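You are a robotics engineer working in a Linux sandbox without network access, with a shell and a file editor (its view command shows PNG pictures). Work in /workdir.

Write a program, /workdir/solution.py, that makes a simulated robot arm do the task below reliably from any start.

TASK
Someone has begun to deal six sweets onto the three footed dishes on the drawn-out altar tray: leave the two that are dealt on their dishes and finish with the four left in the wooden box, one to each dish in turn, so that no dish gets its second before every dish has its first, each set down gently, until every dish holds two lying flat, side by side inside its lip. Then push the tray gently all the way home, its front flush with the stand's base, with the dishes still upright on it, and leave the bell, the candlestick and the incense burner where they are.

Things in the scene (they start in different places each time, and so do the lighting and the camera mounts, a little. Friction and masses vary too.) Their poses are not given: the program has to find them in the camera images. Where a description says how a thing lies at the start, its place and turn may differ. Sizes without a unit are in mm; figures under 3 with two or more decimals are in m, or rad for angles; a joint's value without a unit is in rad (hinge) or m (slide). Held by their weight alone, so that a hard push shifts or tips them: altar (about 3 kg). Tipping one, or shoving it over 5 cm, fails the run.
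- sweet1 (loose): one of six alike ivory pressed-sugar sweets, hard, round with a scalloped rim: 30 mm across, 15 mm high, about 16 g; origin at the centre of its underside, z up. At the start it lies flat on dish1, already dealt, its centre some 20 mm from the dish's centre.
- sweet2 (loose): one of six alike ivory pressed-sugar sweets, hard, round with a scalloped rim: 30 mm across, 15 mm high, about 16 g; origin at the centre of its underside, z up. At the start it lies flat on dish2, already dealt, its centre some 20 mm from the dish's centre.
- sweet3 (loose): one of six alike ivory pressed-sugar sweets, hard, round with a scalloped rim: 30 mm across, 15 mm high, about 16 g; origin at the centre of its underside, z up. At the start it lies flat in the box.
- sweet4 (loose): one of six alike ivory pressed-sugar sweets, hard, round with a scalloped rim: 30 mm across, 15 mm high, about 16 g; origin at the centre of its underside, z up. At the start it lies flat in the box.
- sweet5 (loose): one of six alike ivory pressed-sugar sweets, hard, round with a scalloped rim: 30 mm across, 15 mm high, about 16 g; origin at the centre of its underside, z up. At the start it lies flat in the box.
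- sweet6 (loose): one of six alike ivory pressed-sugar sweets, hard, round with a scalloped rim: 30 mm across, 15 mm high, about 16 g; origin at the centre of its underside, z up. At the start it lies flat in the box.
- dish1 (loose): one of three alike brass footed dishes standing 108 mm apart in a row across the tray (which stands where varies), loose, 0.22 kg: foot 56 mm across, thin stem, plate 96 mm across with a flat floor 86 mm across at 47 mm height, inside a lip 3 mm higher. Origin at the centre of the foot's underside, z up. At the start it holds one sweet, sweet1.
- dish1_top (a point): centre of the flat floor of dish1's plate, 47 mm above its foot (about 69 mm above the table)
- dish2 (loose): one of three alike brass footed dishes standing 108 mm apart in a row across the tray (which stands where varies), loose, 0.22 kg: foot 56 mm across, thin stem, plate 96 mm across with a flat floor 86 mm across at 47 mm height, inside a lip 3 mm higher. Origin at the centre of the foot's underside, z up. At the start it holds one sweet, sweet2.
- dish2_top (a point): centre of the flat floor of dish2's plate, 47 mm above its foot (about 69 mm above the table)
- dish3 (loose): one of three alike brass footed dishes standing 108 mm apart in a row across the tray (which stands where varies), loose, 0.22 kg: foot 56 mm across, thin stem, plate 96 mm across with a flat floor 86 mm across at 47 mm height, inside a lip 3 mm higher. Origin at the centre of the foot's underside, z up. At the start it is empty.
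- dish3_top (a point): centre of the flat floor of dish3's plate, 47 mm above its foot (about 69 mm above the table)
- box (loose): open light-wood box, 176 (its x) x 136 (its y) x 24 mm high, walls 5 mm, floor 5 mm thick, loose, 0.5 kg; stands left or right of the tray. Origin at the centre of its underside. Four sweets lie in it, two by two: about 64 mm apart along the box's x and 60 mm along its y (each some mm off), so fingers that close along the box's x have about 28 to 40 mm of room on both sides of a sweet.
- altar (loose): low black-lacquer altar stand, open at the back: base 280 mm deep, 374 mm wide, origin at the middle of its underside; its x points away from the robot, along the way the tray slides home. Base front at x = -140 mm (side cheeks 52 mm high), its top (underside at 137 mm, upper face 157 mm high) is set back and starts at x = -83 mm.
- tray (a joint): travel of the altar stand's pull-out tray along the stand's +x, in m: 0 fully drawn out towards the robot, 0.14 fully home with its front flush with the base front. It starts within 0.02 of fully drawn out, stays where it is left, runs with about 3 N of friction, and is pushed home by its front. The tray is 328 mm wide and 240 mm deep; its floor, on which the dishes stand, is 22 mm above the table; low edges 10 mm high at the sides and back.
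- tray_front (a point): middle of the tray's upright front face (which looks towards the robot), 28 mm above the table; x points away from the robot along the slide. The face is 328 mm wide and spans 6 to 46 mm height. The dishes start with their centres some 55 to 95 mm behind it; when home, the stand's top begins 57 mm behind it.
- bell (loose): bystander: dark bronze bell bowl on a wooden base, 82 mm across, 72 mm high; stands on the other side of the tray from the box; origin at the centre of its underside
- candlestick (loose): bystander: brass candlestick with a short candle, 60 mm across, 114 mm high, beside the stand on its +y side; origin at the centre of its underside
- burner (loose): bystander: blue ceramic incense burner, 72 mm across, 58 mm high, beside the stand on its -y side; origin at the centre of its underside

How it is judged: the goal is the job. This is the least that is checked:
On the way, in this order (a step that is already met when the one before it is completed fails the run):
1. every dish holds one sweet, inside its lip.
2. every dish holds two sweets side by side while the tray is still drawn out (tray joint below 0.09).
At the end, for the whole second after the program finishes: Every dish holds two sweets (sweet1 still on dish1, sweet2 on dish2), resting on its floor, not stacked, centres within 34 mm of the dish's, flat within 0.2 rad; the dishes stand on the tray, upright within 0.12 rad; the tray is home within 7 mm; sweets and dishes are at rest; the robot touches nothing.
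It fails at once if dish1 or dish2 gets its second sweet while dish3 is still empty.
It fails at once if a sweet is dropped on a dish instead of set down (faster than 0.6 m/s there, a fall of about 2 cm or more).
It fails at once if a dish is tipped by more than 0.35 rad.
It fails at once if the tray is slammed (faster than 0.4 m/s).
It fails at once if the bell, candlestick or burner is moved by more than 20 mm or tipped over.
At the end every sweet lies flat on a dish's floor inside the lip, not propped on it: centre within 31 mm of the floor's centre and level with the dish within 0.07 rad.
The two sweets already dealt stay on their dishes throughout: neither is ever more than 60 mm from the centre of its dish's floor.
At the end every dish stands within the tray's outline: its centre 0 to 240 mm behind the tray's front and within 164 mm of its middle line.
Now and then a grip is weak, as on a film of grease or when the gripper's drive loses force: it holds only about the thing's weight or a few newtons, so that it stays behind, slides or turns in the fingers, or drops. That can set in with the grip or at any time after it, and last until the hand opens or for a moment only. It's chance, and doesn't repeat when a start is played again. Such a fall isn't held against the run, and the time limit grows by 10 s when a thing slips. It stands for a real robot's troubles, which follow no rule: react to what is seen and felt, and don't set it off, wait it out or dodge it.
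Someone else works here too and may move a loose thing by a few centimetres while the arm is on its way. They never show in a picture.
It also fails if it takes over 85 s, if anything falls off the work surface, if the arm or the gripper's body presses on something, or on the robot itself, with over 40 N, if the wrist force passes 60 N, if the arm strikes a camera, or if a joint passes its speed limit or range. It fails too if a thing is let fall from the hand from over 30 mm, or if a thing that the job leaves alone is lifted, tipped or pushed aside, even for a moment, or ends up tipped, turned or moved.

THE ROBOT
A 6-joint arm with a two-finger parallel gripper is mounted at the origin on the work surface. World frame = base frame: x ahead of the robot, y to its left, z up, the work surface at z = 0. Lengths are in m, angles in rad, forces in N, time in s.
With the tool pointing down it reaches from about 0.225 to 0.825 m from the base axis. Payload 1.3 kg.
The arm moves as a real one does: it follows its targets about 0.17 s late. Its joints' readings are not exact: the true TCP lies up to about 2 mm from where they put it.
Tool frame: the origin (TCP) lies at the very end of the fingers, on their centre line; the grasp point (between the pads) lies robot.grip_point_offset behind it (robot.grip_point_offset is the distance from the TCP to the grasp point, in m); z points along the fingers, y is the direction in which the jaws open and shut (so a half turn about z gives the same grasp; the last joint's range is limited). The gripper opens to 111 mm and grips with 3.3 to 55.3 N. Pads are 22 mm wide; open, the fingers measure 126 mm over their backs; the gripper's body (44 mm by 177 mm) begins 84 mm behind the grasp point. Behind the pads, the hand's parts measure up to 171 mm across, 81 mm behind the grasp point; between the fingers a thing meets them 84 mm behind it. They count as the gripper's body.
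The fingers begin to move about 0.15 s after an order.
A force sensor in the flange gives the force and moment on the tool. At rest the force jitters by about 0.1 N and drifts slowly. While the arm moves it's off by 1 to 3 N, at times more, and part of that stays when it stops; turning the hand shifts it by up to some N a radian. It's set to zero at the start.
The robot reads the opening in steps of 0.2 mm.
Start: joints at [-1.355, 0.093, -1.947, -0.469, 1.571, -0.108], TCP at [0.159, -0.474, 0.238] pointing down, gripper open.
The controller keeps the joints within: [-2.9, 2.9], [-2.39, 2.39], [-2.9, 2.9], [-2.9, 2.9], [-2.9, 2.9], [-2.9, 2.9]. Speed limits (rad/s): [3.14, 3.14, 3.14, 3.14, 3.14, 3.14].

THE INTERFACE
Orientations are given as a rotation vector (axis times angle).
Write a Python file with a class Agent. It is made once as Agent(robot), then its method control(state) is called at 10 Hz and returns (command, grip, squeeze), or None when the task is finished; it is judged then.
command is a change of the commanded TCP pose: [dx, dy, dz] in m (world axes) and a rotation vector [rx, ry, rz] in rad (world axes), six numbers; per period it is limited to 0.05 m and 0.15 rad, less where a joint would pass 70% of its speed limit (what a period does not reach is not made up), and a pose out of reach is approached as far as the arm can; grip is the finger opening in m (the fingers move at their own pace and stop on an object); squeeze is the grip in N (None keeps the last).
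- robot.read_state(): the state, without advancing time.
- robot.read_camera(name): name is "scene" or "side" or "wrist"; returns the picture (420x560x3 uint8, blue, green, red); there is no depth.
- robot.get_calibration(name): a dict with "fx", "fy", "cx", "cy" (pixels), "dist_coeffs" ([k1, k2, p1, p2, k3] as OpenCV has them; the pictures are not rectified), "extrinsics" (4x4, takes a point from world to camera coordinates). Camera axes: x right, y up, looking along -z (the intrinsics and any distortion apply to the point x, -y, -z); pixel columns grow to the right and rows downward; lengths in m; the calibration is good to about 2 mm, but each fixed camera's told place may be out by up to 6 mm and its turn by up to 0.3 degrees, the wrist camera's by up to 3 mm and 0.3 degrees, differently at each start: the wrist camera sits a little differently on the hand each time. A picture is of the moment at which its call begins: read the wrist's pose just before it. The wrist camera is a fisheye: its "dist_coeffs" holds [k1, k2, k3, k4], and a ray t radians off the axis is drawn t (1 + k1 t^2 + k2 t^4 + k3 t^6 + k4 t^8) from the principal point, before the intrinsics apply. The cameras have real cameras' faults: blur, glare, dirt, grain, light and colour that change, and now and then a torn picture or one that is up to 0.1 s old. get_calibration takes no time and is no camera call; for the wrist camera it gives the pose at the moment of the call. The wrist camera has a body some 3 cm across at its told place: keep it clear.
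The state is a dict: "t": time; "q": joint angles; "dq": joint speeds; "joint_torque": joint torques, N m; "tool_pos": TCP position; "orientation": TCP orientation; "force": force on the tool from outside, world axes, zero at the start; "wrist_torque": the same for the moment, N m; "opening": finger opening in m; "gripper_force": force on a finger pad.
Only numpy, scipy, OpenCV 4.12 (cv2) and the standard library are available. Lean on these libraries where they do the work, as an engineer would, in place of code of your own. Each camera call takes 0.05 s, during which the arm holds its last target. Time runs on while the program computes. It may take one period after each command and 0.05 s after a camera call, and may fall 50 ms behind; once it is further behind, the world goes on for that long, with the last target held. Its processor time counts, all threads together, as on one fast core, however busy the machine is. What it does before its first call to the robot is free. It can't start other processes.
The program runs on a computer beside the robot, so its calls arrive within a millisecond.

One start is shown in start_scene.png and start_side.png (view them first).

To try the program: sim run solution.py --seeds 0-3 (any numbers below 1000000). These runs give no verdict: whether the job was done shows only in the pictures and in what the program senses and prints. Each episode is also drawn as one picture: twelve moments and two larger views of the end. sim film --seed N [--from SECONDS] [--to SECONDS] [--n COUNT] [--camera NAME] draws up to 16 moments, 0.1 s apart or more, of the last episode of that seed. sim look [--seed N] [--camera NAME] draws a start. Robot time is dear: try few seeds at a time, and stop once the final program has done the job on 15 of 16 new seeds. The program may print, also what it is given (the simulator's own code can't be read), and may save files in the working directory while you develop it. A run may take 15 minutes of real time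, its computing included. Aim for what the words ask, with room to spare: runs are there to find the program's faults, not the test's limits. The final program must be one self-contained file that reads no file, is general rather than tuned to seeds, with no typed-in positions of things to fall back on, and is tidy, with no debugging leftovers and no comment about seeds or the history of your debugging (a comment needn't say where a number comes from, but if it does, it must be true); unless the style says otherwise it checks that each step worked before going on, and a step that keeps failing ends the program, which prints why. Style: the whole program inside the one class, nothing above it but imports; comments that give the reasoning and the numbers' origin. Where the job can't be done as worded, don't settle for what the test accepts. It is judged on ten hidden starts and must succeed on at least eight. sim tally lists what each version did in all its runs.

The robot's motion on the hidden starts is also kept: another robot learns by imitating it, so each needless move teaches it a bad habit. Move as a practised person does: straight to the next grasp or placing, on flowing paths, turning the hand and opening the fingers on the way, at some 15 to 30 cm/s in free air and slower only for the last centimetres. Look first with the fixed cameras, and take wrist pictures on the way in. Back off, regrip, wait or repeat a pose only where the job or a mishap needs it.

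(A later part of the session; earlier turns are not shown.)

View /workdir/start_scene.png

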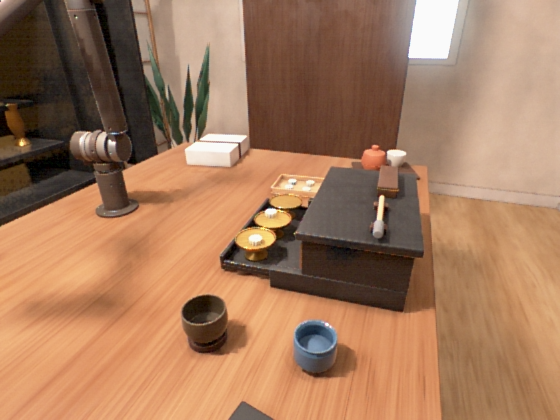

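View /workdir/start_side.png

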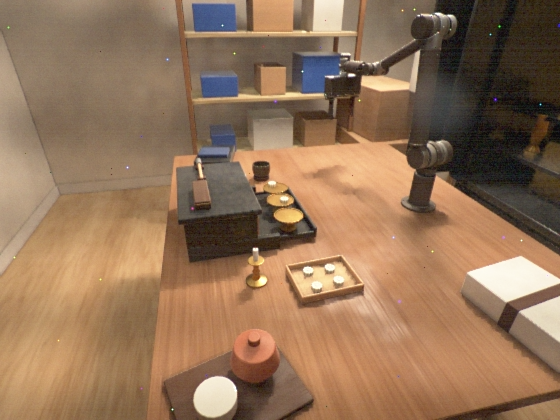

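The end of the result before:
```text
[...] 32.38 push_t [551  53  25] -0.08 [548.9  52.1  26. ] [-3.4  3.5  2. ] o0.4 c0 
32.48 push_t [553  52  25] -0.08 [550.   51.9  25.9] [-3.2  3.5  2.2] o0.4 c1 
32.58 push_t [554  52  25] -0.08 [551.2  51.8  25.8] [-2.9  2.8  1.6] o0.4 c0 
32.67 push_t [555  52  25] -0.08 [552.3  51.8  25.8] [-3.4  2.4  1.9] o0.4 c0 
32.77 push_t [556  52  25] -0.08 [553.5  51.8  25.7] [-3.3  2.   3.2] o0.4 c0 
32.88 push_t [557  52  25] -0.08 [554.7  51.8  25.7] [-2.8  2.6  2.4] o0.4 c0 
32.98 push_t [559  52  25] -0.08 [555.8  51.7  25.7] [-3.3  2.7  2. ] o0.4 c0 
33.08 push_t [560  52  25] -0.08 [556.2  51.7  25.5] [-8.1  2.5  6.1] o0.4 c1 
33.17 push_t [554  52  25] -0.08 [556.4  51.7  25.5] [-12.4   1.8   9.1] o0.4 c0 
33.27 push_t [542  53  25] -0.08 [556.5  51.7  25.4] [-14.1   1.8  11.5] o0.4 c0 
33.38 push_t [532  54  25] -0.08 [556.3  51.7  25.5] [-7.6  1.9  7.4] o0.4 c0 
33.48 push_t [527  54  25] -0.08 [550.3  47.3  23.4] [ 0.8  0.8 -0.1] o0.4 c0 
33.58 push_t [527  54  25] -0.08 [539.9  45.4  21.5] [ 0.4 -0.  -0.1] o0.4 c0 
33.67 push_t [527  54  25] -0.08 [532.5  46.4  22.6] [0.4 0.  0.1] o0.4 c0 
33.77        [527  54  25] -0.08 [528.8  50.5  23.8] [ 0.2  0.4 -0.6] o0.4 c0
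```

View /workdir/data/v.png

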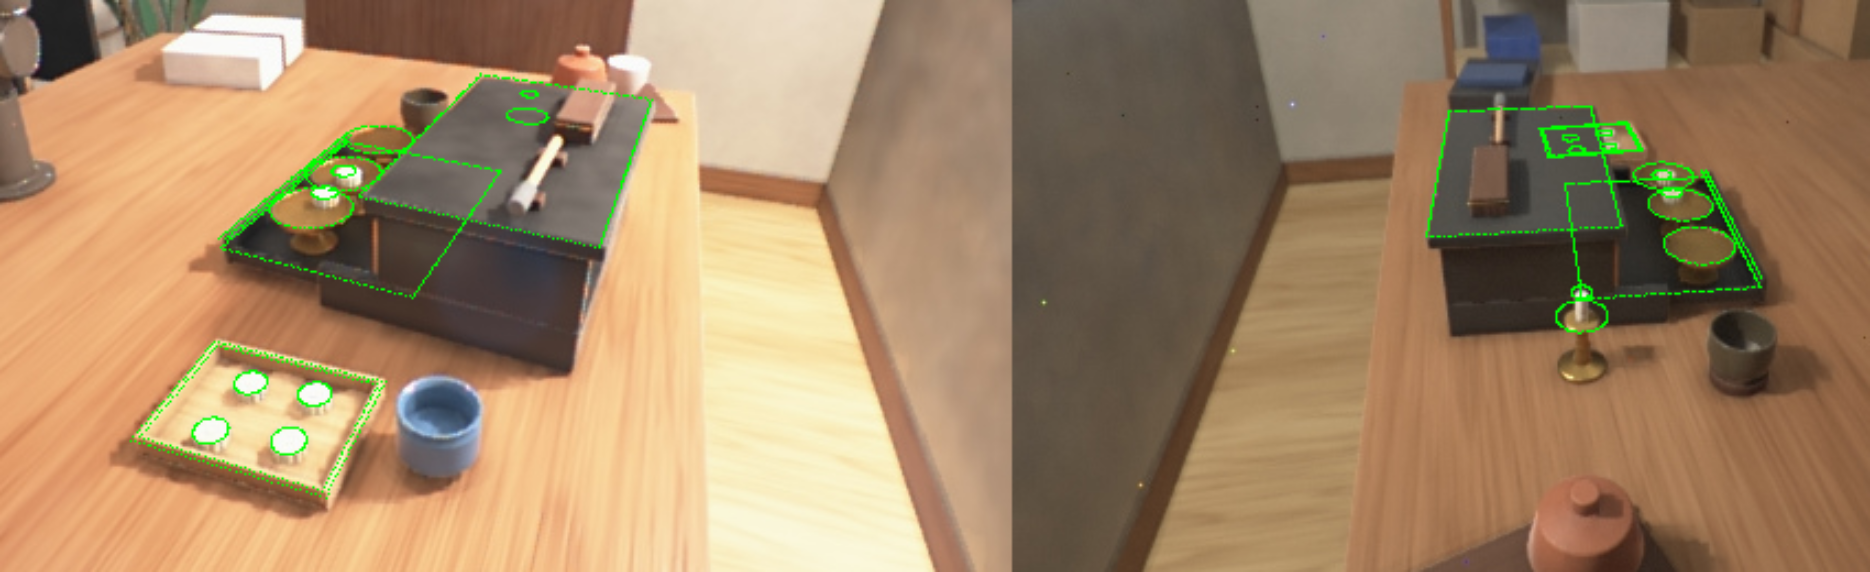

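```bash
cd /workdir; awk 'length>112{print FILENAME": "FNR": "length}' solution.py; python3 -c "import solution"; wc -l solution.py; cat solution.py | sed -n 1,480p
```

```bash
cd /workdir; sed -n 481,1000p solution.py
```

```text
solution.py: 780: 113
958 solution.py
from types import SimpleNamespace

import cv2
import numpy as np
from scipy.spatial.transform import Rotation


class Agent:
    """Deals the boxed sweets onto the three dishes, then pushes the tray home.

    Seeing: every thing has an outline of known size at a known height.  A picture is
    re-projected to a top view at that height, where the outline is a plain circle or
    rectangle, and is matched by edge direction, which hardly depends on the lighting.
    The fixed cameras give the layout; the wrist camera refines and re-checks each
    target on the way in, since somebody may have moved it.

    Moving: the job is a generator that yields one command per period.  The commanded
    velocity carries over from step to step of the job, so the moves run into each other.
    """

    # Sizes from the task description (m); heights are above the table.
    SWEET_R, SWEET_H = 0.015, 0.015
    DISH_R, DISH_FLOOR_R, DISH_FLOOR, DISH_RIM, DISH_PITCH = 0.048, 0.043, 0.069, 0.072, 0.108
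    BOX_HALF, BOX_WALL, BOX_FLOOR, BOX_RIM = np.array([0.088, 0.068]), 0.005, 0.005, 0.024
    TRAY_HALF, TRAY_FLOOR, TRAY_EDGE, TRAY_RIM, TRAY_TRAVEL = 0.164, 0.022, 0.032, 0.046, 0.14
    TOP_HEIGHT, TOP_SETBACK = 0.157, 0.057
    TOP_HALF = np.array([0.114, 0.195])  # the stand's top, measured in the pictures

    # The hand, from the robot's description: the body starts 81 mm behind the grasp point.
    PAD_HALF, FINGER_THICK, BODY_HALF, BODY_BEHIND = 0.011, 0.009, np.array([0.022, 0.0885]), 0.081
    CAMERA_OUT, CAMERA_UP, CAMERA_R = 0.075, 0.165, 0.025  # its calibrated place; size with margin
    REACH = 0.225, 0.825
    START = np.array([0.159, -0.474, 0.238])  # the arm's first target; its reading sags below it

    TIP_GAP = 0.004      # fingertips above a sweet's underside: just over the dish's 3 mm lip
    PICK_OPEN = 0.052    # 11 mm each side of a sweet, and about as much outside the fingers
    SLIM_OPEN = 0.042    # for letting go: 6 mm each side, the fingers still inside the dish's lip
    HELD_MIN = 0.024     # a gripped sweet holds the jaws about 29 mm apart
    SQUEEZE = 12.0       # N; ample for a hard 16 g sweet
    SEAT = 0.019         # from the dish's centre: 9 mm to the lip and to a sweet 20 mm opposite
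    CRUISE = 0.118       # a carried sweet passes 30 mm over the dealt ones
    SPEED, CLIMB, SINK = 0.27, 0.18, 0.12  # m/s across, up and down
    BRAKE, ACCEL = 0.45, 0.6               # m/s^2
    SLOPE = 0.8          # rise per run where a path leaves or nears a contact
    LEVER = 0.22         # m of path that count like 1 rad of turning
    PUSH_Z, PUSH_TILT = 0.025, 0.26  # mid-face; leaning back keeps hand and camera off the stand
    PUSH_LEAD = 0.014    # the leaning fingers were felt to meet the tray this far ahead of the TCP
    NEAR = 0.16          # wrist pictures start this far from a goal: some seven before contact
    SWEET_SCORE = 0.5    # in test pictures sweets score about 0.85, other things seldom this much
    FAINT_SCORE = 0.4    # enough where a sweet is known to be and only its place is wanted
    GRAIN = 3.0          # grey levels per cell: gentler slopes are wood grain or noise
    MAX_MISHAPS, TIME_LIMIT = 6, 85.0

    class GiveUp(Exception):
        """The job cannot be finished; the message says why."""

    def __init__(self, robot):
        cv2.setNumThreads(1)
        self.robot = robot
        self.body_gap = robot.grip_point_offset + self.BODY_BEHIND
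        # Commanded pose (x, y, z, yaw, tilt) and its rate.  The hand starts facing outwards.
        self.pose = np.r_[self.START, np.arctan2(self.START[1], self.START[0]), 0.0]
        self.rate = np.zeros(5)
        self.grip = self.PICK_OPEN
        self.period = 0.1  # length of the current period; a picture makes it longer
        self.still = 0     # periods since the commanded pose last moved
        self.state = self.view = self.wrist = self.wrist_before = None
        # The scene, filled in by survey().
        self.top = self.home = self.tray = self.box = None
        self.dishes, self.bystanders = [], []
        # Progress, and the sweet in hand.
        self.first_round, self.holding, self.mishaps = True, False, 0
        self.tip_gap = self.picked_at = self.last_held = self.landing = None
        self.steps = self.job()

    def control(self, state):
        self.state = state
        now = state["t"], self.robot.get_calibration("wrist")
        self.wrist_before, self.wrist = self.wrist or now, now
        self.period = 0.1
        try:
            if state["t"] > self.TIME_LIMIT:
                raise self.GiveUp("out of time")
            return next(self.steps), self.grip, self.SQUEEZE
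        except StopIteration:
            print("Done: two sweets on every dish and the tray is home.")
        except self.GiveUp as reason:
            print(f"Stopped at {state['t']:.1f} s: {reason}")
        return None

    # ------------------------------------------------------------------ the job

    def job(self):
        self.survey()
        sweet = None  # one that has to be fetched before the next from the box
        while sweet or not self.all_dealt():
            if (yield from self.pick(sweet or self.boxed_sweet())) and (yield from self.place()):
                sweet = yield from self.check_placing()
            else:
                sweet = yield from self.recover()
        yield from self.push_tray_home()

    def all_dealt(self):
        return all(dish.count == 2 for dish in self.dishes)

    def mishap(self, what):
        print(f"{self.state['t']:.1f} s: {what}")
        self.mishaps += 1
        if self.mishaps > self.MAX_MISHAPS:
            raise self.GiveUp(f"too many mishaps, the last one: {what}")

    def boxed_sweet(self):
        """The sweet in the box that is nearest to the tray."""
        if self.box.count == 0:
            raise self.GiveUp("the box is empty but a dish still lacks a sweet")
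        # If glare hides them all from afar, make for the box: the wrist camera will find them.
        spots = [xy for xy, score in self.contents(self.box) if score > self.SWEET_SCORE]
        xy = min(spots, key=lambda xy: self.dist(xy, self.tray.xy), default=self.box.xy)
        return self.sweet_at(xy, self.box)

    def next_dish(self):
        """The emptiest dish; of equals the farthest, so no sweet is carried over a full one."""
        return min(self.dishes, key=lambda d: (d.count, -self.dist(d.xy, self.box.xy)))

    def pick(self, sweet):
        """Swoop onto a sweet, following it with the wrist camera, and grip it."""
        holder = sweet.holder
        low = holder.floor + self.TIP_GAP
        yaw, ready, waited, began, guard = None, False, 0, self.state["t"], self.force_guard()
        while True:
            tool = self.state["tool_pos"]
            away = self.dist(tool[:2], sweet.xy)
            if tool[2] > low + self.SWEET_H or not ready:
                if away < self.NEAR:
                    self.track(self.wrist_view(), [holder])
                elif self.undecided_dishes() and self.dist(tool[:2], self.tray.xy) < 0.25:
                    self.track(self.wrist_view(), self.dishes)
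                ready = self.follow(sweet) and self.settled(holder)
                yaw, room = self.hand_yaw(sweet.xy, low, self.PICK_OPEN, yaw, sweet)
                if tool[2] > self.DISH_RIM + self.SWEET_H or away < 0.05:  # not while leaving a dish
                    # In a tight spot, share the room between the inside and outside of the jaws.
                    self.grip = np.clip(self.PICK_OPEN + room - 0.011, 0.038, self.PICK_OPEN)
            # The jaws start 0.15 s after the order, by when the last 4 mm are done.
            if ready and away < 0.003 and tool[2] < low + 0.004:
                break
            waited = waited + 1 if away < 0.01 and not ready else 0
            if ready and away < 0.01 and room < -0.009:
                raise self.GiveUp("a sweet lies where the fingers cannot get at it")
            if waited > 6:
                return self.leave(sweet, "the sweet cannot be made out where it was")
            if next(guard) > 5 and away < 0.02 and tool[2] < low + 0.03:
                return self.leave(sweet, "the fingers came down on something")
            if self.state["t"] - began > 12:
                raise self.GiveUp("cannot line the hand up on a sweet")
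            yield self.swoop(sweet.xy, yaw, low, ready)
        self.grip, opening, began = 0.0, np.inf, self.state["t"]
        # The jaws are under way by the third period, and are shut once they come to rest.
        while self.state["t"] - began < 0.25 or opening - self.state["opening"] > 0.001:
            opening = self.state["opening"]
            yield self.steer(sweet.xy, yaw, low)
        if not self.HELD_MIN < self.state["opening"] < 2 * self.SWEET_R + 0.005:
            return self.leave(sweet, "the jaws did not close on a sweet")
        self.holding, self.tip_gap = True, self.state["tool_pos"][2] - holder.floor
        return self.leave(sweet)

    def leave(self, sweet, trouble=None):
        """End of a pick: the sweet is in the hand or, after trouble, has to be looked for."""
        self.picked_at = self.last_held = sweet.xy
        sweet.holder.count -= 1
        self.expect(sweet.holder, sweet.xy, present=False)
        if trouble:
            self.mishap(trouble)
        return not trouble

    def place(self):
        """Set the held sweet down on the dish whose turn it is; False if it is lost on the way."""
        landing = yield from self.carry(wider=0.0)
        # A sweet that slid or turned in the fingers touches some mm early; one that meets the
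        # dish's other sweet, 15 mm.
        if landing and landing.dish.count and landing.early > 0.012:
            self.mishap("the sweet came down on the other one")
            while self.state["tool_pos"][2] < self.CRUISE - 0.01:
                yield self.steer(landing.xy, landing.yaw, self.CRUISE)
            landing = yield from self.carry(wider=0.005)
        if landing is None:
            return self.slipped()
        # The target runs ahead of the arm: take it back so that the sweet is not pressed on.
        rest, began = self.state["tool_pos"][2] + 0.0015, self.state["t"]
        self.grip, self.rate[:] = self.SLIM_OPEN, 0.0
        while self.state["opening"] < self.SLIM_OPEN - 0.006:
            if self.state["t"] - began > 2:
                raise self.GiveUp("the jaws do not open")
            yield self.steer(landing.xy, landing.yaw, rest)
        self.holding, self.landing = False, landing
        landing.dish.count += 1
        self.expect(landing.dish, landing.xy, present=True)
        return True

    def carry(self, wider):
        """Bring the held sweet to touch-down.  Returns where and how early, or None if it slips."""
        low = self.DISH_FLOOR + self.tip_gap
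        dish, yaw, ready, was_above = None, None, False, np.inf
        waited, pressed, began, guard = 0, 0, self.state["t"], self.force_guard()
        while self.state["opening"] > self.HELD_MIN:
            tool = self.state["tool_pos"]
            self.last_held, above = tool[:2], tool[2] - low
            if above > self.SWEET_H or not ready:
                if dish and self.dist(tool[:2], dish.xy) < (0.3 if self.undecided_dishes() else self.NEAR):
                    self.track(self.wrist_view(), self.dishes + [self.tray])
                if dish is not self.next_dish():
                    dish, yaw = self.next_dish(), None
                spot, yaw = self.seat(dish, low, yaw, wider)
                ready = (self.settled(dish) and not self.undecided_dishes()
                         and all(score > self.FAINT_SCORE for _, score in self.contents(dish)))
            away = self.dist(tool[:2], spot)
            # Touch-down shows as a rise in force, or as the arm halting at the floor's height.
            # An early touch must last two periods, since the force is noisy while the arm moves.
            early = above > 0.004
            felt = next(guard) > (3.0 if early else 2.0) and away < 0.01 and above < self.SWEET_H + 0.004
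            pressed = pressed + 1 if felt else 0
            halted = away < 0.005 and above < 0.002 and was_above - above < 0.0003
            if halted or pressed >= (2 if early else 1):
                return SimpleNamespace(dish=dish, xy=spot, yaw=yaw, early=above)
            if self.state["t"] - began > 15:
                raise self.GiveUp("cannot line the sweet up over its dish")
            was_above, waited = above, 0 if ready else waited + (waited > 5 or away < 0.01)
            if waited > 5:  # glare or a finger spoils the view: look from farther off
                yield self.swoop(dish.xy - 0.08 * self.unit(self.tray.yaw), self.tray.yaw, 0.16)
            elif pressed:
                yield self.steer(spot, yaw, tool[2])
            else:  # aiming 2 mm low covers the error of the arm's reading
                yield self.swoop(spot, yaw, low - 0.002, ready, creep=0.008)
        return None

    def slipped(self):
        """The jaws have closed on nothing while carrying."""
        self.holding, self.rate[2] = False, max(self.rate[2], 0)
        if self.dist(self.last_held, self.picked_at) < 0.01 and self.in_box(self.picked_at):
            self.expect(self.box, self.picked_at, present=True)  # it stayed behind
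        self.mishap("the sweet slipped out of the fingers")
        return False

    def seat(self, dish, low, yaw, wider):
        """Where on the dish the held sweet goes, and the hand's yaw for it."""
        if dish.count == 0:
            # On the camera's side, where it stays in view when the second one comes.
            yaw, _ = self.hand_yaw(dish.xy, low + 0.001, self.SLIM_OPEN, yaw)
            return dish.xy + self.SEAT * self.unit(yaw), yaw
        first = self.contents(dish)[0][0] - dish.xy
        offset = max(np.linalg.norm(first), 1e-6)
        # Opposite the first sweet, half-way between touching it and touching the lip.
        seat = (2 * self.SWEET_R - offset + self.DISH_FLOOR_R - self.SWEET_R) / 2
        spot = dish.xy - first / offset * min(seat + wider, self.DISH_FLOOR_R - self.SWEET_R - 0.002)
        return spot, self.hand_yaw(spot, low + 0.001, self.SLIM_OPEN, yaw)[0]

    def check_placing(self):
        """Look back at the dish while leaving it.  Returns a sweet that needs redoing, if any.

        The hand heads for its next goal at once.  It comes back for a proper look only if the
        pictures or the height of the touch-down raise a doubt.
        """
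        dish, spot = self.landing.dish, self.landing.xy
        felt_flat = self.landing.early < 0.002  # on the 3 mm lip it would have touched sooner
        released = self.state["tool_pos"][2]
        if self.all_dealt():
            onward, yaw, tilt = self.push_start(), self.tray.yaw, self.PUSH_TILT
        else:
            sweet = self.boxed_sweet()
            onward, tilt = sweet.xy, 0.0
            yaw, _ = self.hand_yaw(onward, self.BOX_FLOOR + self.TIP_GAP, self.PICK_OPEN, None, sweet)
        for step in range(24):
            if self.state["tool_pos"][2] > released + 0.005:
                self.track(self.wrist_view(), self.dishes + [self.tray])
            spots = self.contents(dish)
            present = spots[-1][1] > self.FAINT_SCORE
            wrong = self.misplaced(dish, spot) if present else None
            seen = min(self.looks_at(dish, xy) for xy, _ in spots) > 1.2
            if present and not wrong and (seen or (step >= 6 and felt_flat)):
                return None
            if wrong and step >= 16:
                self.mishap("the sweet does not lie clear on the dish's floor")
                return wrong
            if step < 6 and felt_flat:
                yield self.swoop(onward, yaw, self.CRUISE, tilt=tilt)
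            else:
                yield self.swoop(dish.xy - 0.03 * self.unit(self.landing.yaw), self.landing.yaw, self.CRUISE)
        dish.count -= 1
        self.mishap("the sweet is not on the dish")
        return (yield from self.recover())

    def misplaced(self, dish, near):
        """The dish's sweet nearest to `near` if it is one too many, or on the lip or another."""
        spots = sorted((xy for xy, _ in self.contents(dish)), key=lambda xy: self.dist(xy, near))
        on_lip = self.dist(spots[0], dish.xy) > self.DISH_FLOOR_R - self.SWEET_R - 0.001
        stacked = len(spots) > 1 and self.dist(*spots[:2]) < 2 * self.SWEET_R
        out_of_turn = dish.count > min(2, min(d.count for d in self.dishes) + 1)
        return self.sweet_at(spots[0], dish) if on_lip or stacked or out_of_turn else None

    def recover(self):
        """Find a lost sweet.  Returns it, or None if it fell to a good place on a dish."""
        centre, yaw = self.last_held, self.pose[3]
        before = {id(dish): [xy for xy, _ in self.contents(dish)] for dish in self.dishes}
        # A close look first, then wider ones from the side and with the hand turned.
        outward = np.arctan2(centre[1], centre[0])
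        close = 0.07 if self.pose[2] < 0.07 and self.in_box(centre) else self.CRUISE + 0.02
        for height, back, heading in ((close, 0.0, yaw), (0.17, 0.07, outward),
                                      (0.2, 0.0, outward + 1.2), (0.2, 0.0, outward - 1.2)):
            goal, last, looks = centre - back * self.unit(outward), None, 0
            self.grip = self.PICK_OPEN
            while looks < 4:
                yield self.swoop(goal, heading, height)
                tool = self.state["tool_pos"]
                if tool[2] < height - 0.02 or np.abs(self.rate).max() > 0.12:
                    continue
                looks += 1
                view = self.wrist_view()
                self.track(view, self.dishes + [self.box])
                sweet = self.stray(view, centre, before)
                if sweet and last and self.dist(sweet.xy, last.xy) < 0.006:  # it has come to rest
                    sweet.holder.count += 1
                    if sweet.holder.kind != "dish":
                        return sweet
                    return self.misplaced(sweet.holder, sweet.xy)
                last = sweet
        raise self.GiveUp("a lost sweet cannot be found")

    def push_start(self):
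        """Fingertips 22 mm short of the middle of the tray's front."""
        return self.tray.xy - (self.PUSH_LEAD + 0.022) * self.unit(self.tray.yaw)

    def push_tray_home(self):
        """Push with the shut fingers until the tray's end stop is felt."""
        yaw, began = self.tray.yaw, self.state["t"]
        axis = self.unit(yaw)
        while self.pose[2] > self.PUSH_Z + 0.008:
            if self.pose[2] > self.CRUISE - 0.015:
                self.grip = 0.0
            if self.state["tool_pos"][2] > self.DISH_RIM and abs(self.pose[3] - yaw) < 0.5:
                self.track(self.wrist_view(), [self.tray])
            if self.state["t"] - began > 8:
                raise self.GiveUp("cannot get the hand in front of the tray")
            yield self.swoop(self.push_start(), yaw, self.PUSH_Z, tilt=self.PUSH_TILT)
        start = self.push_start()
        touch = (self.tray.xy - start) @ axis - self.PUSH_LEAD
        # The stand was seen by the fixed cameras only (6 mm); the tray starts 120 to 140 mm out.
        home = touch + np.clip((self.home - self.tray.xy) @ axis,
                               self.TRAY_TRAVEL - 0.02, self.TRAY_TRAVEL)
        sliding, began = [], self.state["t"]
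        while True:
            target = (self.pose[:2] - start) @ axis
            along = (self.state["tool_pos"][:2] - start) @ axis
            force = -self.state["force"][:2] @ axis
            if along < home - 0.02 or not sliding:
                sliding.append(force)
            # The stop is a rise of 4 N over the force of sliding: well above the sensor's
            # wander at this speed, and small against the stand's weight of 30 N.
            if force - np.median(sliding[-6:]) > (4 if along > home - 0.015 else 10):
                break
            if along > home + 0.02 or self.state["t"] - began > 12:
                raise self.GiveUp("the tray's end stop was not felt where it should be")
            # Meet the tray at 4 cm/s, run it at 12 cm/s and ease it in at 1.2 cm/s.
            speed = min(0.04 + 2.5 * max(target - touch, 0), 0.12,
                        0.012 + 2.5 * max(home - 0.005 - target, 0))
            yield self.steer(start + (target + speed * 0.1) * axis, yaw, self.PUSH_Z,
                             self.PUSH_TILT, direct=True)
        clear, began = start + (along - 0.03) * axis, self.state["t"]
        self.rate[:] = 0.0
        while self.dist(self.state["tool_pos"][:2], clear) > 0.005 and self.state["t"] - began < 2:
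            yield self.steer(clear, yaw, self.PUSH_Z, self.PUSH_TILT)
        if along < home - 0.015 and along - touch < self.TRAY_TRAVEL - 0.025:
            raise self.GiveUp(f"the tray stuck {1000 * (home - along):.0f} mm short of home")

    # ------------------------------------------------------------------ moving

    def swoop(self, xy, yaw, low, ready=True, creep=0.0, tilt=0.0):
        """One period of an arch: up from the last contact, across, and down to `low` at xy.

        The hand keeps above a funnel at either end that clears everything near it.  It leaves
        the funnel's bottom only when over the goal and `ready`, and rises again if the goal
        moves away.  The last `creep` metres down are slow.
        """
        here, z, tool = self.pose[:2], self.pose[2], self.state["tool_pos"]
        points = self.obstacles(None)
        points = points[points[:, 2] < self.CRUISE - 0.02]  # the taller things stand off the paths
        girth = self.state["opening"] / 2 + self.FINGER_THICK + 0.005

        def funnel_bottom(at):
            room = np.maximum(np.linalg.norm(points[:, :2] - at, axis=1) - girth, 0)
            return np.max(points[:, 2] + 0.013 - self.SLOPE * room, initial=self.SWEET_H + 0.013)

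        hover = max(funnel_bottom(xy), low)
        away = self.dist(here, xy) + 0.05 * abs(yaw - self.pose[3])
        # The arm trails its target, and sways a few mm as it descends.
        trailing = self.dist(tool[:2], xy) - 0.6 * max(tool[2] - hover, 0)
        if ready and away < 0.005 and (trailing < 0.007 or tool[2] < low + self.SWEET_H):
            height = low
        else:
            height = min(hover + self.SLOPE * max(away - 0.005, 0), max(self.CRUISE, hover, z - 0.015))
        leash = np.inf
        if z < min(height - 0.004, self.CRUISE - 0.02):
            gained = z + max(self.rate[2], 0) * self.period - funnel_bottom(here)
            leash = max(gained, 0) / self.SLOPE
        sink = min(self.SINK, 0.03 + 3.0 * max(z - low - creep, 0)) if creep else self.SINK
        return self.steer(xy, yaw, height, tilt, leash, sink)

    def steer(self, xy, yaw, z, tilt=0.0, leash=np.inf, sink=np.inf, direct=False):
        """One period towards a pose, within the speed and acceleration limits."""
        dt = self.period
        self.resync()
        scale = np.array([1, 1, 1, self.LEVER, self.LEVER])
        error = (np.r_[xy, z, yaw, tilt] - self.pose) * scale

        def braking(distance):
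            half = self.BRAKE * dt / 2
            return min(np.sqrt(2 * self.BRAKE * distance + half ** 2) - half, distance / dt)

        # Travel and turn share one speed profile, so they end together.
        across = error * [1, 1, 0, 1, 1]
        length = np.linalg.norm(across) + 1e-9
        wanted = across / length * min(braking(length), leash / dt)
        # At most 0.12 rad a period, which keeps the last joint below the controller's limiter.
        wanted /= max(1, np.linalg.norm(wanted[:2]) / self.SPEED,
                      np.linalg.norm(wanted[3:]) / self.LEVER * dt / 0.12)
        if direct:
            wanted[:2] = error[:2] / dt
        wanted[2] = np.clip(np.sign(error[2]) * braking(abs(error[2])),
                            -min(sink, self.CLIMB), self.CLIMB)
        change = wanted - self.rate * scale
        change[[0, 1, 3, 4]] /= max(1, np.linalg.norm(change[[0, 1, 3, 4]]) / (self.ACCEL * dt))
        change[2] = np.clip(change[2], -self.ACCEL * dt, self.ACCEL * dt)
        self.rate += change / scale
        before = self.orientation(self.pose)
        step = self.rate * dt
        step[3] = np.clip(step[3], -0.13, 0.13)
        self.pose = self.pose + step
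        self.still = 0 if np.abs(step).max() > 0.0005 else self.still + 1
        return np.r_[step[:3], (self.orientation(self.pose) * before.inv()).as_rotvec()]

    def resync(self):
        """The controller drops what a period does not reach; an arm at rest shows how much."""
        tool = self.state["tool_pos"]
        if self.still > 10 and self.dist(tool, self.pose[:3]) > 0.0025:
            self.pose[:3], self.still = tool, 0

    @staticmethod
    def orientation(pose):
        """Fingers down, the camera's side facing `yaw`, the fingertips swung forward by `tilt`."""
        return Rotation.from_euler("ZYX", [pose[3], -pose[4], np.pi])

    def force_guard(self):
        """Yields the rise of the upward force over its recent level, as the sensor's zero wanders."""
        recent = []
        while True:
            recent.append(self.state["force"][2])
            yield recent[-1] - np.median(recent[-7:])

    def hand_yaw(self, xy, z, opening, current, target=None):
        """The yaw with room for fingers and body at (xy, z) that needs the least wrist turn.

        A `current` choice is kept unless another has clearly more room.  Returns (yaw, room).
        """
        outward = np.arctan2(xy[1], xy[0])
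        easiest = self.pose[3] + outward - np.arctan2(self.pose[1], self.pose[0])
        # Within 2 rad of outward: well inside the last joint's range, camera away from the arm.
        yaws = np.r_[outward + np.linspace(-2, 2, 81), easiest if current is None else current]
        points = self.obstacles(target)
        points = points[np.linalg.norm(points[:, :2] - xy, axis=1) < 0.12]
        dx, dy = (points[:, :2] - xy).T
        cos, sin = np.cos(yaws)[:, None], np.sin(yaws)[:, None]
        x, y = np.abs(cos * dx + sin * dy), np.abs(cos * dy - sin * dx)
        finger = np.maximum(x - self.PAD_HALF,
                            np.abs(y - (opening + self.FINGER_THICK) / 2) - self.FINGER_THICK / 2)
        body = np.maximum(x - self.BODY_HALF[0], y - self.BODY_HALF[1])
        camera = np.hypot(cos * dx + sin * dy - self.CAMERA_OUT, y) - self.CAMERA_R
        rise = points[:, 2] - z
        gaps = np.min([np.where(rise > 0, finger, np.inf), np.maximum(body, self.body_gap - rise),
                       np.maximum(camera, self.CAMERA_UP - self.CAMERA_R - rise)], axis=0)
        room = gaps.min(axis=1, initial=0.012)  # more than 12 mm is no better
        # A millimetre of room is worth 0.15 rad of turning.
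        best = np.argmax(150 * room[:-1] - np.abs(yaws[:-1] - easiest))
```

```text
        if current is not None and room[-1] > room[best] - 0.004:
            best = -1
        return yaws[best], room[best]

    def obstacles(self, target):
        """Points (x, y, height) along the upper edges of everything but the target sweet."""
        edges = [(self.box_rim(), self.box.xy, self.box.yaw, self.BOX_RIM),
                 (self.rectangle(self.TOP_HALF), self.top, self.tray.yaw, self.TOP_HEIGHT),
                 (self.tray_front(), self.tray.xy, self.tray.yaw, self.TRAY_RIM),
                 (self.rectangle((0.12, self.TRAY_HALF)), self.tray.xy + 0.12 * self.unit(self.tray.yaw),
                  self.tray.yaw, self.TRAY_EDGE)]
        edges += [(self.circle(self.DISH_R), dish.xy, 0, self.DISH_RIM) for dish in self.dishes]
        edges += [(self.circle(radius), xy, 0, height) for xy, radius, height in self.bystanders]
        for holder in self.dishes + [self.box]:
            for xy, score in self.contents(holder):
                if score > self.FAINT_SCORE and (target is None or self.dist(xy, target.xy) > 0.022):
                    edges.append((self.circle(self.SWEET_R), xy, 0, holder.floor + self.SWEET_H))
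        return np.vstack([np.c_[xy + self.turned(shape[:, :2], yaw), np.full(len(shape), height)]
                          for shape, xy, yaw, height in edges])

    # ------------------------------------------------------------------ what is where

    def survey(self):
        """The layout, from the two fixed cameras."""
        for _ in range(3):
            views = [self.fixed_view("scene"), self.fixed_view("side")]
            problem = self.find_layout(views)
            if not problem:
                return
        raise self.GiveUp(problem)

    def find_layout(self, views):
        """Searches the arm's reach ahead of it.  Returns what could not be found, if anything."""
        ahead = np.array([np.mean(self.REACH), 0.0])
        span = (self.REACH[1] - self.REACH[0]) / 2
        xy, yaw, score = self.find(views, self.rectangle(self.TOP_HALF), self.TOP_HEIGHT,
                                   ahead + (0.2, 0), (span, span), 0.004, np.linspace(-0.45, 0.45, 19))
        if score < 0.35:
            return "the altar stand is not to be seen"
        self.top, yaw, _ = self.find(views, self.rectangle(self.TOP_HALF), self.TOP_HEIGHT,
                                     xy, (0.012, 0.012), 0.002, yaw + np.linspace(-0.04, 0.04, 9))
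        axis, left = self.unit(yaw), self.unit(yaw + np.pi / 2)
        self.home = self.top - (self.TOP_HALF[0] + self.TOP_SETBACK) * axis
        self.tray = self.thing("tray", self.home - (self.TRAY_TRAVEL - 0.01) * axis, yaw)
        self.tray.xy = self.find_tray(views)[0]

        self.dishes = []
        for place in (-1, 0, 1):
            guess = self.tray.xy + 0.075 * axis + place * self.DISH_PITCH * left
            xy, _, score = self.find(views, self.circle(self.DISH_R), self.DISH_RIM, guess,
                                     (0.04, 0.04), 0.002)
            if score < 0.22:
                return "a dish is not to be seen on the tray"
            self.dishes.append(self.holder("dish", xy, self.DISH_FLOOR, np.full(2, self.DISH_FLOOR_R)))

        # Each side of the tray is searched with the camera that stands on that side.
        beside = []
        for side in (-1, 1):
            near = [max(views, key=lambda view: side * self.eye(view.cal)[:2] @ left)]
            centre = self.tray.xy + side * (self.TRAY_HALF + 0.26) * left
            beside.append((near, self.find(near, self.box_rim(), self.BOX_RIM, centre, (0.22, 0.22),
                                           0.003, np.linspace(-0.7, 0.7, 15))))
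        near, (xy, box_yaw, score) = max(beside, key=lambda entry: entry[1][2])
        if score < 0.3:
            return "the box is not to be seen"
        xy, box_yaw, _ = self.find(near, self.box_rim(), self.BOX_RIM, xy, (0.01, 0.01), 0.002,
                                   box_yaw + np.linspace(-0.06, 0.06, 5))
        inner = self.BOX_HALF - self.BOX_WALL - self.SWEET_R + 0.002  # where a sweet's centre can be
        self.box = self.holder("box", xy, self.BOX_FLOOR, inner, box_yaw, count=4)
        self.look_into(self.box, near[0], xy, box_yaw, weight=0.1)
        for dish in self.dishes:
            for view in views:
                xy, _, score = self.find([view], self.circle(self.DISH_R), self.DISH_RIM, dish.xy,
                                         (0.012, 0.012), 0.002)
                self.look_into(dish, view, xy, 0.0, weight=0.1)
        self.rank_dishes()

        # Of the bystanders only the candle reaches up to the hand's body during a pick.
        left_view = max(views, key=lambda view: self.eye(view.cal)[:2] @ left)
        left_of_stand = self.home + 0.06 * axis + (self.TOP_HALF[1] + 0.17) * left
        xy, score = self.find_candlestick(left_view, left_of_stand)
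        if score > 0.6 and not self.in_box(xy):
            self.bystanders = [(xy, 0.030, 0.08), (xy, 0.012, 0.114)]  # (place, radius, height)
        return None

    @staticmethod
    def thing(kind, xy, yaw, **more):
        """Something tracked: its pose, the place's variance, and when the wrist camera last saw it."""
        return SimpleNamespace(kind=kind, xy=np.array(xy), yaw=yaw, variance=0.008 ** 2, seen=-np.inf,
                               jump=None, **more)

    def holder(self, kind, xy, floor, half, yaw=0.0, count=0):
        """Something sweets lie in: a dish, the box, or the patch of ground under a fallen one.

        A 1 mm map fixed to its floor gathers the evidence for sweets from many pictures, so a
        sweet stays known, and moves with its holder, while a finger or glare hides it.
        """
        shape = 2 * np.round(half / 0.001).astype(int) + 1
        return self.thing(kind, xy, yaw, floor=floor, count=count, half=half,
                          evidence=np.zeros(shape), weight=np.full(shape, 0.02))

    def sweet_at(self, xy, holder):
        return SimpleNamespace(xy=xy, holder=holder, at=self.turned(xy - holder.xy, -holder.yaw))

    def follow(self, sweet):
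        """Keep the target on the sweet that its holder shows there; False if it shows none."""
        holder = sweet.holder
        sweet.xy = holder.xy + self.turned(sweet.at, holder.yaw)
        spots = [xy for xy, score in self.contents(holder, extra=2)
                 if score > self.FAINT_SCORE and self.dist(xy, sweet.xy) < self.SWEET_R]
        if not spots and holder.kind == "box":  # it has been moved; any clear one will do
            spots = [xy for xy, score in self.contents(holder) if score > self.SWEET_SCORE + 0.1]
        if spots:
            sweet.xy = min(spots, key=lambda xy: self.dist(xy, sweet.xy))
            sweet.at = self.turned(sweet.xy - holder.xy, -holder.yaw)
        return bool(spots)

    def contents(self, holder, extra=0):
        """(place, score) of the holder's sweets: the best peaks of its evidence."""
        peaks = self.peaks(holder.evidence / holder.weight, 0.001, holder.count + extra)
        return [(holder.xy + self.turned(at, holder.yaw), score) for at, score in peaks]

    def expect(self, holder, xy, present):
        """Where a sweet has just come or gone, swap the old evidence for a weak belief."""
        at = self.turned(xy - holder.xy, -holder.yaw)
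        distance = np.linalg.norm(self.grid(holder.half, 0.001) - at, axis=-1)
        near = distance < 0.022
        holder.weight[near] = 0.02
        holder.evidence[near] = 0.02 * present * np.exp(-(distance[near] / 0.005) ** 2)

    def looks_at(self, holder, xy):
        """Roughly how many recent clear pictures the evidence at a place rests on."""
        cell = np.round((self.turned(xy - holder.xy, -holder.yaw) + holder.half) / 0.001).astype(int)
        return holder.weight[tuple(np.clip(cell, 0, np.array(holder.weight.shape) - 1))]

    def rank_dishes(self):
        """At first two dishes hold a sweet: the one with the least evidence is the empty one."""
        empty = min(self.dishes, key=lambda dish: (dish.evidence / dish.weight).max())
        for dish in self.dishes:
            dish.count = int(dish is not empty)

    def undecided_dishes(self):
        """True until the empty dish is known beyond doubt."""
        if not self.first_round:
            return False
        empty, *dealt = sorted((dish.evidence / dish.weight).max() for dish in self.dishes)
        return dealt[0] - empty < 0.25

    def settled(self, thing):
        """Seen lately, and known to under 3 mm."""
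        return thing.variance < 0.0028 ** 2 and self.state["t"] - thing.seen < 2.0

    def track(self, view, things):
        """Update things, and what lies in them, from a wrist picture."""
        for thing in things:
            if self.dist(thing.xy, self.eye(view.cal)[:2]) > 0.3:
                continue
            yaw = thing.yaw
            if thing.kind == "tray":
                z, (xy, score) = self.TRAY_RIM, self.find_tray([view])
                # From in front the camera would see the foot of the face instead of its top.
                score *= (self.eye(view.cal)[:2] - xy) @ self.unit(yaw) > 0.01
            elif thing.kind == "patch":
                z = thing.floor + self.SWEET_H
                scores, _ = self.sweet_map(view, thing.floor, thing.xy, (0.04, 0.04))
                at, score = self.peaks(scores, 0.001, 1)[0]
                xy = thing.xy + at
            elif thing.kind == "box":
                z = self.BOX_RIM
                xy, yaw, score = self.find([view], self.box_rim(), z, thing.xy, (0.06, 0.06), 0.002,
                                           yaw + np.array([-0.06, 0, 0.06]), bright=True)
            else:
                z = self.DISH_RIM
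                xy, _, score = self.find([view], self.circle(self.DISH_R), z, thing.xy, (0.048, 0.048), 0.0015)
            if score > 0.45 and self.update(thing, xy, z):
                thing.yaw += 0.7 * (yaw - thing.yaw)
                if thing.kind in ("box", "dish"):
                    self.look_into(thing, view, xy, yaw)
        self.first_round = self.first_round and sum(dish.count for dish in self.dishes) == 2
        if self.first_round:
            self.rank_dishes()

    def update(self, thing, xy, z):
        """Kalman step on a thing's place; False if the sighting is set aside.

        A picture may be 0.1 s old, so it counts for less the faster the view sweeps.  A jump
        is a torn picture unless the next one shows it too: then the thing has been moved.
        """
        (then, old), (now, new) = self.wrist_before, self.wrist
        ray = old["extrinsics"][:3, :3].T @ new["extrinsics"][:3, :3] @ (np.r_[xy, z] - self.eye(new))
        earlier = self.eye(old) + ray * (z - self.eye(old)[2]) / ray[2]
        sweep = self.dist(earlier[:2], xy) * 0.1 / max(now - then, 0.1)
        noise = (0.006 * self.dist(np.r_[xy, z], self.eye(new))) ** 2 + (0.2 * sweep) ** 2
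        thing.variance += 0.0007 ** 2
        if self.dist(xy, thing.xy) > 0.004 + sweep + 2 * np.sqrt(thing.variance):
            if thing.jump is None or self.dist(xy, thing.jump) > 0.005 + sweep:
                thing.jump = xy
                return False
            thing.variance = 0.03 ** 2
        gain = thing.variance / (thing.variance + noise)
        thing.xy, thing.variance = thing.xy + gain * (xy - thing.xy), (1 - gain) * thing.variance
        thing.seen, thing.jump = now, None
        return True

    def look_into(self, holder, view, xy, yaw, weight=1.0):
        """Add a picture's evidence, aligned on the holder as found in that same picture."""
        scores, visible = self.sweet_map(view, holder.floor, xy, holder.half, yaw)
        if holder.kind == "dish":
            scores[np.linalg.norm(self.grid(holder.half, 0.001), axis=-1) > self.DISH_FLOOR_R] = 0
        fresh = weight * np.clip((visible - 0.55) / 0.35, 0, 1)
        keep = 1 - 0.4 * fresh  # older looks fade, so that changes show within a few pictures
        holder.evidence = keep * holder.evidence + fresh * scores
        holder.weight = keep * holder.weight + fresh

    def stray(self, view, centre, before):
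        """The likeliest sweet near `centre` that is not accounted for, or None."""
        found = []
        for holder in self.dishes + [self.box]:
            spots = self.contents(holder, extra=1)
            if spots[-1][1] > self.SWEET_SCORE:
                known = before.get(id(holder))
                xy, score = max(spots, key=lambda spot: min(self.dist(spot[0], k) for k in known)
                                if known else -self.dist(spot[0], centre))
                found.append((score, self.sweet_at(xy, holder)))
        tray_centre = self.tray.xy + 0.12 * self.unit(self.tray.yaw)
        for floor in (0.0, self.TRAY_FLOOR):
            top = floor + self.SWEET_H
            scores, _ = self.sweet_map(view, floor, centre, (0.21, 0.21), step=0.0015)
            for at, score in self.peaks(scores, 0.0015, 8):
                xy = centre + at
                # Seen along the same ray, a sweet on a dish would appear here as well.
                eye = self.eye(view.cal)
                raised = xy + (eye[:2] - xy) * (self.DISH_FLOOR - floor) / (eye[2] - top)
                if (score > self.SWEET_SCORE + 0.1
                        and self.inside(xy, tray_centre, self.tray.yaw, (0.12, self.TRAY_HALF)) == (floor > 0)
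                        and not self.in_box(xy)
                        and all(self.dist(raised, dish.xy) > self.DISH_R for dish in self.dishes)
                        and all(self.dist(xy, at) > 0.06 for at, _, _ in self.bystanders)):
                    patch = self.holder("patch", xy, floor, np.full(2, self.SWEET_R))
                    self.expect(patch, xy, present=True)
                    found.append((score, self.sweet_at(xy, patch)))
        return max(found, key=lambda entry: entry[0])[1] if found else None

    # ------------------------------------------------------------------ seeing

    def fixed_view(self, name):
        picture = self.robot.read_camera(name)
        return SimpleNamespace(cal=self.robot.get_calibration(name), picture=picture,
                               hand=np.zeros(picture.shape[:2], np.uint8))

    def wrist_view(self):
        """A wrist picture with a mask of the hand; it lengthens this period by 0.05 s."""
        if self.period > 0.1:  # two steps of the job meet in this period: they share the picture
            return self.view
        cal, picture = self.wrist[1], self.robot.read_camera("wrist")
        self.period += 0.05
        tool = Rotation.from_rotvec(self.state["orientation"])

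        def pixels(points):
            return np.round(self.project(cal, tool.apply(points) + self.state["tool_pos"])).astype(np.int32)

        # Tool-frame outlines of fingers and their carriages, sized to cover them in the pictures.
        jaw, hand = self.state["opening"] / 2, np.zeros(picture.shape[:2], np.uint8)
        parts = [[(x, side * (jaw + y), z) for z, half, back in levels
                  for x in (-half, half) for y in (-0.002, back)]
                 for side in (-1, 1)
                 for levels in (((0.002, 0.013, 0.009), (-0.08, 0.016, 0.015)),
                                ((-0.083, 0.015, 0.04), (-0.095, 0.016, 0.04)))]
        if self.holding:
            parts.append([(x, y, z) for x, y, _ in self.circle(self.SWEET_R + 0.005)
                          for z in (self.TIP_GAP, self.TIP_GAP - self.SWEET_H)])
        for part in parts:
            cv2.fillConvexPoly(hand, cv2.convexHull(pixels(part)), 1)
        hand[pixels([(0.019, 0, -0.095)])[0, 1]:] = 1
        self.view = SimpleNamespace(cal=cal, picture=picture, hand=hand)
        return self.view

    def find_tray(self, views):
        """Middle of the tray's front, as (place, score): the step from red wood to black lacquer.

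        Taking most of the blue from the red weakens the tray's shadow and the shine on its rim.
        """
        fall = 0
        for view in views:
            # The front's top is rounded, which puts its outline some 2 mm below the rim.
            top, valid = self.top_view(view, self.TRAY_RIM - 0.002, self.tray.xy, (0.04, self.TRAY_HALF),
                                       0.001, self.tray.yaw, blur=0.002)
            slope = self.slopes(top[:, :, 2] - 0.7 * top[:, :, 0])[0] * valid
            fall = fall - slope.sum(axis=1) / np.maximum(valid.sum(axis=1), 0.5 * valid.shape[1])
        at, steepest = self.peaks(fall[:, None] / len(views), 0.001, 1)[0]
        return self.tray.xy + at[0] * self.unit(self.tray.yaw), steepest / (steepest + self.GRAIN)

    def find_candlestick(self, view, centre):
        """(place, score) of a round foot, 60 mm across, with a white candle's tip 114 mm above it."""
        half, step = (0.16, 0.14), 0.002
        foot, tip = self.circle(0.030), self.circle(0.007)
        top, valid = self.top_view(view, 0.004, centre, np.add(half, 0.030 + step), step)
        feet, _ = self.match(self.orientations(top), valid, foot[:, :2], self.unit(2 * foot[:, 2]), half, step)
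        top, valid = self.top_view(view, 0.114, centre, np.add(half, 0.007 + step), step)
        tips, _ = self.match(-self.directions(top[:, :, 0]), valid, tip[:, :2], self.unit(tip[:, 2]), half, step)
        at, score = self.peaks((feet + cv2.dilate(tips, np.ones((5, 5)))) / 2, step, 1)[0]
        return centre + at, score

    def find(self, views, shape, z, centre, half, step, yaws=(0.0,), bright=False):
        """Best (place, yaw, score) of an outline at height z within +-half of centre.

        `bright` also asks for the outline's inside to be the lighter side, which tells the
        top of a wall from the edge of its shadow.
        """
        margin = np.linalg.norm(shape[:, :2], axis=1).max() + step
        tops = [self.top_view(view, z, centre, np.add(half, margin), step) for view in views]
        valid = np.mean([seen for _, seen in tops], axis=0)
        edges = np.mean([self.orientations(top) * seen for top, seen in tops], axis=0)
        if bright:
            falls = np.mean([-self.directions(top[:, :, 1]) * seen for top, seen in tops], axis=0)
            edges = np.concatenate([edges, falls]) / 2
        fits = []
        for yaw in yaws:
            normal = shape[:, 2] + yaw
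            wanted = np.cos(2 * normal), np.sin(2 * normal), np.cos(normal), np.sin(normal)
            scores, _ = self.match(edges, valid, self.turned(shape[:, :2], yaw), wanted, half, step)
            fits.append(self.peaks(scores, step, 1)[0])
        best = int(np.argmax([score for _, score in fits]))
        yaw = yaws[best]
        if 0 < best < len(yaws) - 1:
            yaw += (yaws[1] - yaws[0]) * self.vertex(*(score for _, score in fits[best - 1:best + 2]))
        return centre + fits[best][0], yaw, fits[best][1]

    def sweet_map(self, view, floor, centre, half, yaw=0.0, step=0.001):
        """How much each place looks like the middle of a sweet's top, and how visible it is.

        Ivory is bluer than wood and brass, so blue falls off outwards all round the rim, whose
        mean radius over the scallops is 1 mm less than the sweet's.  Soft shading in corners
        does that too; it is told apart by not being sharp and by not being pale inside.
        """
        top, unhidden = self.top_view(view, floor + self.SWEET_H, centre, np.add(half, self.SWEET_R + step),
                                      step, yaw, blur=0.0011)
        blue, red = top[:, :, 0], top[:, :, 2]
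        valid = unhidden * (cv2.erode(blue, None) < 251)  # burnt-out white says nothing either way
        soft = cv2.GaussianBlur(blue, (0, 0), 0.003 / step)
        # The nearer the floor is to white, the fainter the rim that can stand out from it.
        falls = -self.directions(blue - 0.7 * soft, np.clip(0.06 * (255 - soft), 1, 4)) * valid
        rim = self.circle(self.SWEET_R - 0.001)
        scores, visible = self.match(falls, valid, rim[:, :2], self.unit(rim[:, 2]), half, step)
        if floor != self.TRAY_FLOOR and unhidden.any():  # black lacquer is as colourless as ivory
            pale = (blue + 10) / (red + 10)
            ground = np.percentile(pale[unhidden > 0], 25)
            size = (round(0.018 / step) | 1,) * 2
            middle = cv2.blur(pale * unhidden, size) / np.maximum(cv2.blur(unhidden, size), 0.01)
            i, j = np.subtract(pale.shape, scores.shape) // 2
            scores *= np.clip((middle[i:-i, j:-j] - ground) / (0.8 * max(1 - ground, 0.03)), 0, 1)
        return scores, visible

    def top_view(self, view, z, centre, half, step, yaw=0.0, blur=None):
        """The plane at height z as a smoothed picture (rows along x), and where it is in view."""
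        ground = centre + self.turned(self.grid(half, step), yaw)
        pixels = self.project(view.cal, np.dstack([ground, np.full(ground.shape[:2], z)])).astype(np.float32)
        top = cv2.remap(view.picture, pixels, None, cv2.INTER_LINEAR).astype(np.float32)
        hidden = cv2.remap(view.hand, pixels, None, cv2.INTER_NEAREST, borderValue=1)
        return (cv2.GaussianBlur(top, (0, 0), blur / step if blur else 0.8),
                1 - cv2.dilate(hidden, None).astype(np.float32))

    @staticmethod
    def slopes(picture):
        return np.array([cv2.Sobel(picture, -1, 0, 1, scale=1 / 8), cv2.Sobel(picture, -1, 1, 0, scale=1 / 8)])

    def directions(self, channel, grain=GRAIN):
        """Gradients scaled to unit length where they stand out from the grain."""
        slopes = self.slopes(channel)
        return slopes / np.sqrt(np.sum(slopes ** 2, axis=0) + grain ** 2)

    def orientations(self, picture):
        """(cos, sin) of twice the gradient's angle over all colours: either side may be lighter."""
        gx, gy = self.slopes(picture)
        xx, yy, xy = (cv2.transform(p, np.full((1, 3), 1 / 3)) for p in (gx * gx, gy * gy, gx * gy))
        return np.array([xx - yy, 2 * xy]) / (xx + yy + self.GRAIN ** 2)

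    @staticmethod
    def match(fields, valid, points, wanted, half, step):
        """Mean agreement (at best 1) of the fields with what an outline wants, slid over +-half.

        Hidden parts do not count against it unless they are over a third.  Also returns the
        visible share.
        """
        size = np.array(valid.shape) - 2 * np.round(np.divide(half, step)).astype(int)
        cells = tuple((np.round(points / step).astype(int) + size // 2).T)

        def slide(field, weights):
            kernel = np.zeros(size, np.float32)
            np.add.at(kernel, cells, weights / len(points))
            return cv2.matchTemplate(field, kernel, cv2.TM_CCORR)

        visible = slide(valid, 1.0)
        return sum(map(slide, fields, wanted)) / np.maximum(visible, 0.67), visible

    def peaks(self, scores, step, count):
        """The best (offset from the map's middle, score), at least 20 mm apart."""
        smooth = cv2.GaussianBlur(scores.astype(np.float32), (0, 0), 0.7)
        padded, found = np.pad(smooth, 1, mode="edge"), []
        for _ in range(count):
            _, score, _, (j, i) = cv2.minMaxLoc(smooth)
            at = i + self.vertex(*padded[i:i + 3, j + 1]), j + self.vertex(*padded[i + 1, j:j + 3])
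            found.append(((np.array(at) - np.array(smooth.shape) // 2) * step, score))
            cv2.circle(smooth, (j, i), round(0.02 / step), -1.0, -1)
        return found

    @staticmethod
    def vertex(before, peak, after):
        """Offset, in samples, of the top of the parabola through three samples."""
        return float(np.clip((before - after) / min(2 * (before - 2 * peak + after), -1e-9), -0.5, 0.5))

    @staticmethod
    def project(cal, points):
        """World points to pixels.  Written out, as OpenCV's versions also work out Jacobians."""
        camera = points @ cal["extrinsics"][:3, :3].T + cal["extrinsics"][:3, 3]
        x, y, z, k = camera[..., 0], -camera[..., 1], -camera[..., 2], cal["dist_coeffs"]
        if len(k) == 4:
            radius = np.sqrt(x * x + y * y) + 1e-9
            angle = np.arctan2(radius, z)
            gain = angle * np.polyval([*k[::-1], 1], angle * angle) / radius
            u, v = x * gain, y * gain
        else:
            x, y = x / z, y / z
            r2 = np.minimum(x * x + y * y, 1.5)  # beyond the picture the polynomial folds back
            gain = np.polyval([k[4], k[1], k[0], 1], r2)
            u = x * gain + 2 * k[2] * x * y + k[3] * (r2 + 2 * x * x)
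            v = y * gain + 2 * k[3] * x * y + k[2] * (r2 + 2 * y * y)
        return np.stack([u * cal["fx"] + cal["cx"], v * cal["fy"] + cal["cy"]], axis=-1)

    # ------------------------------------------------------------------ geometry

    @staticmethod
    def circle(radius):
        """Outline points (x, y, direction of the outward normal)."""
        angles = np.linspace(0, 2 * np.pi, 72, endpoint=False)
        return np.c_[radius * np.cos(angles), radius * np.sin(angles), angles]

    @staticmethod
    def rectangle(half):
        a, b = half
        along_x, along_y = np.linspace(-a, a, int(a / 0.002)), np.linspace(-b, b, int(b / 0.002))
        return np.vstack([np.column_stack(np.broadcast_arrays(*side)) for side in (
            (a, along_y, 0), (along_x, b, np.pi / 2), (-a, along_y, np.pi), (along_x, -b, -np.pi / 2))])

    def box_rim(self):
        """Both edges of the walls' tops, the normals pointing away from the wall."""
        inner = self.rectangle(self.BOX_HALF - self.BOX_WALL) + (0, 0, np.pi)
        return np.vstack([self.rectangle(self.BOX_HALF), inner])

    def tray_front(self):
        return self.rectangle((0.004, self.TRAY_HALF)) + (0.004, 0, 0)

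    @staticmethod
    def grid(half, step):
        nx, ny = np.round(np.divide(half, step)).astype(int)
        return np.moveaxis(np.mgrid[-nx:nx + 1, -ny:ny + 1], 0, -1) * step

    @staticmethod
    def turned(points, yaw):
        return points @ np.array([[np.cos(yaw), np.sin(yaw)], [-np.sin(yaw), np.cos(yaw)]])

    def inside(self, xy, centre, yaw, half):
        return bool(np.all(np.abs(self.turned(xy - centre, -yaw)) < half))

    def in_box(self, xy):
        return self.inside(xy, self.box.xy, self.box.yaw, self.BOX_HALF)

    @staticmethod
    def eye(cal):
        return -cal["extrinsics"][:3, :3].T @ cal["extrinsics"][:3, 3]

    @staticmethod
    def unit(angle):
        return np.array([np.cos(angle), np.sin(angle)])

    @staticmethod
    def dist(a, b):
        return float(np.linalg.norm(np.subtract(a, b)))
```

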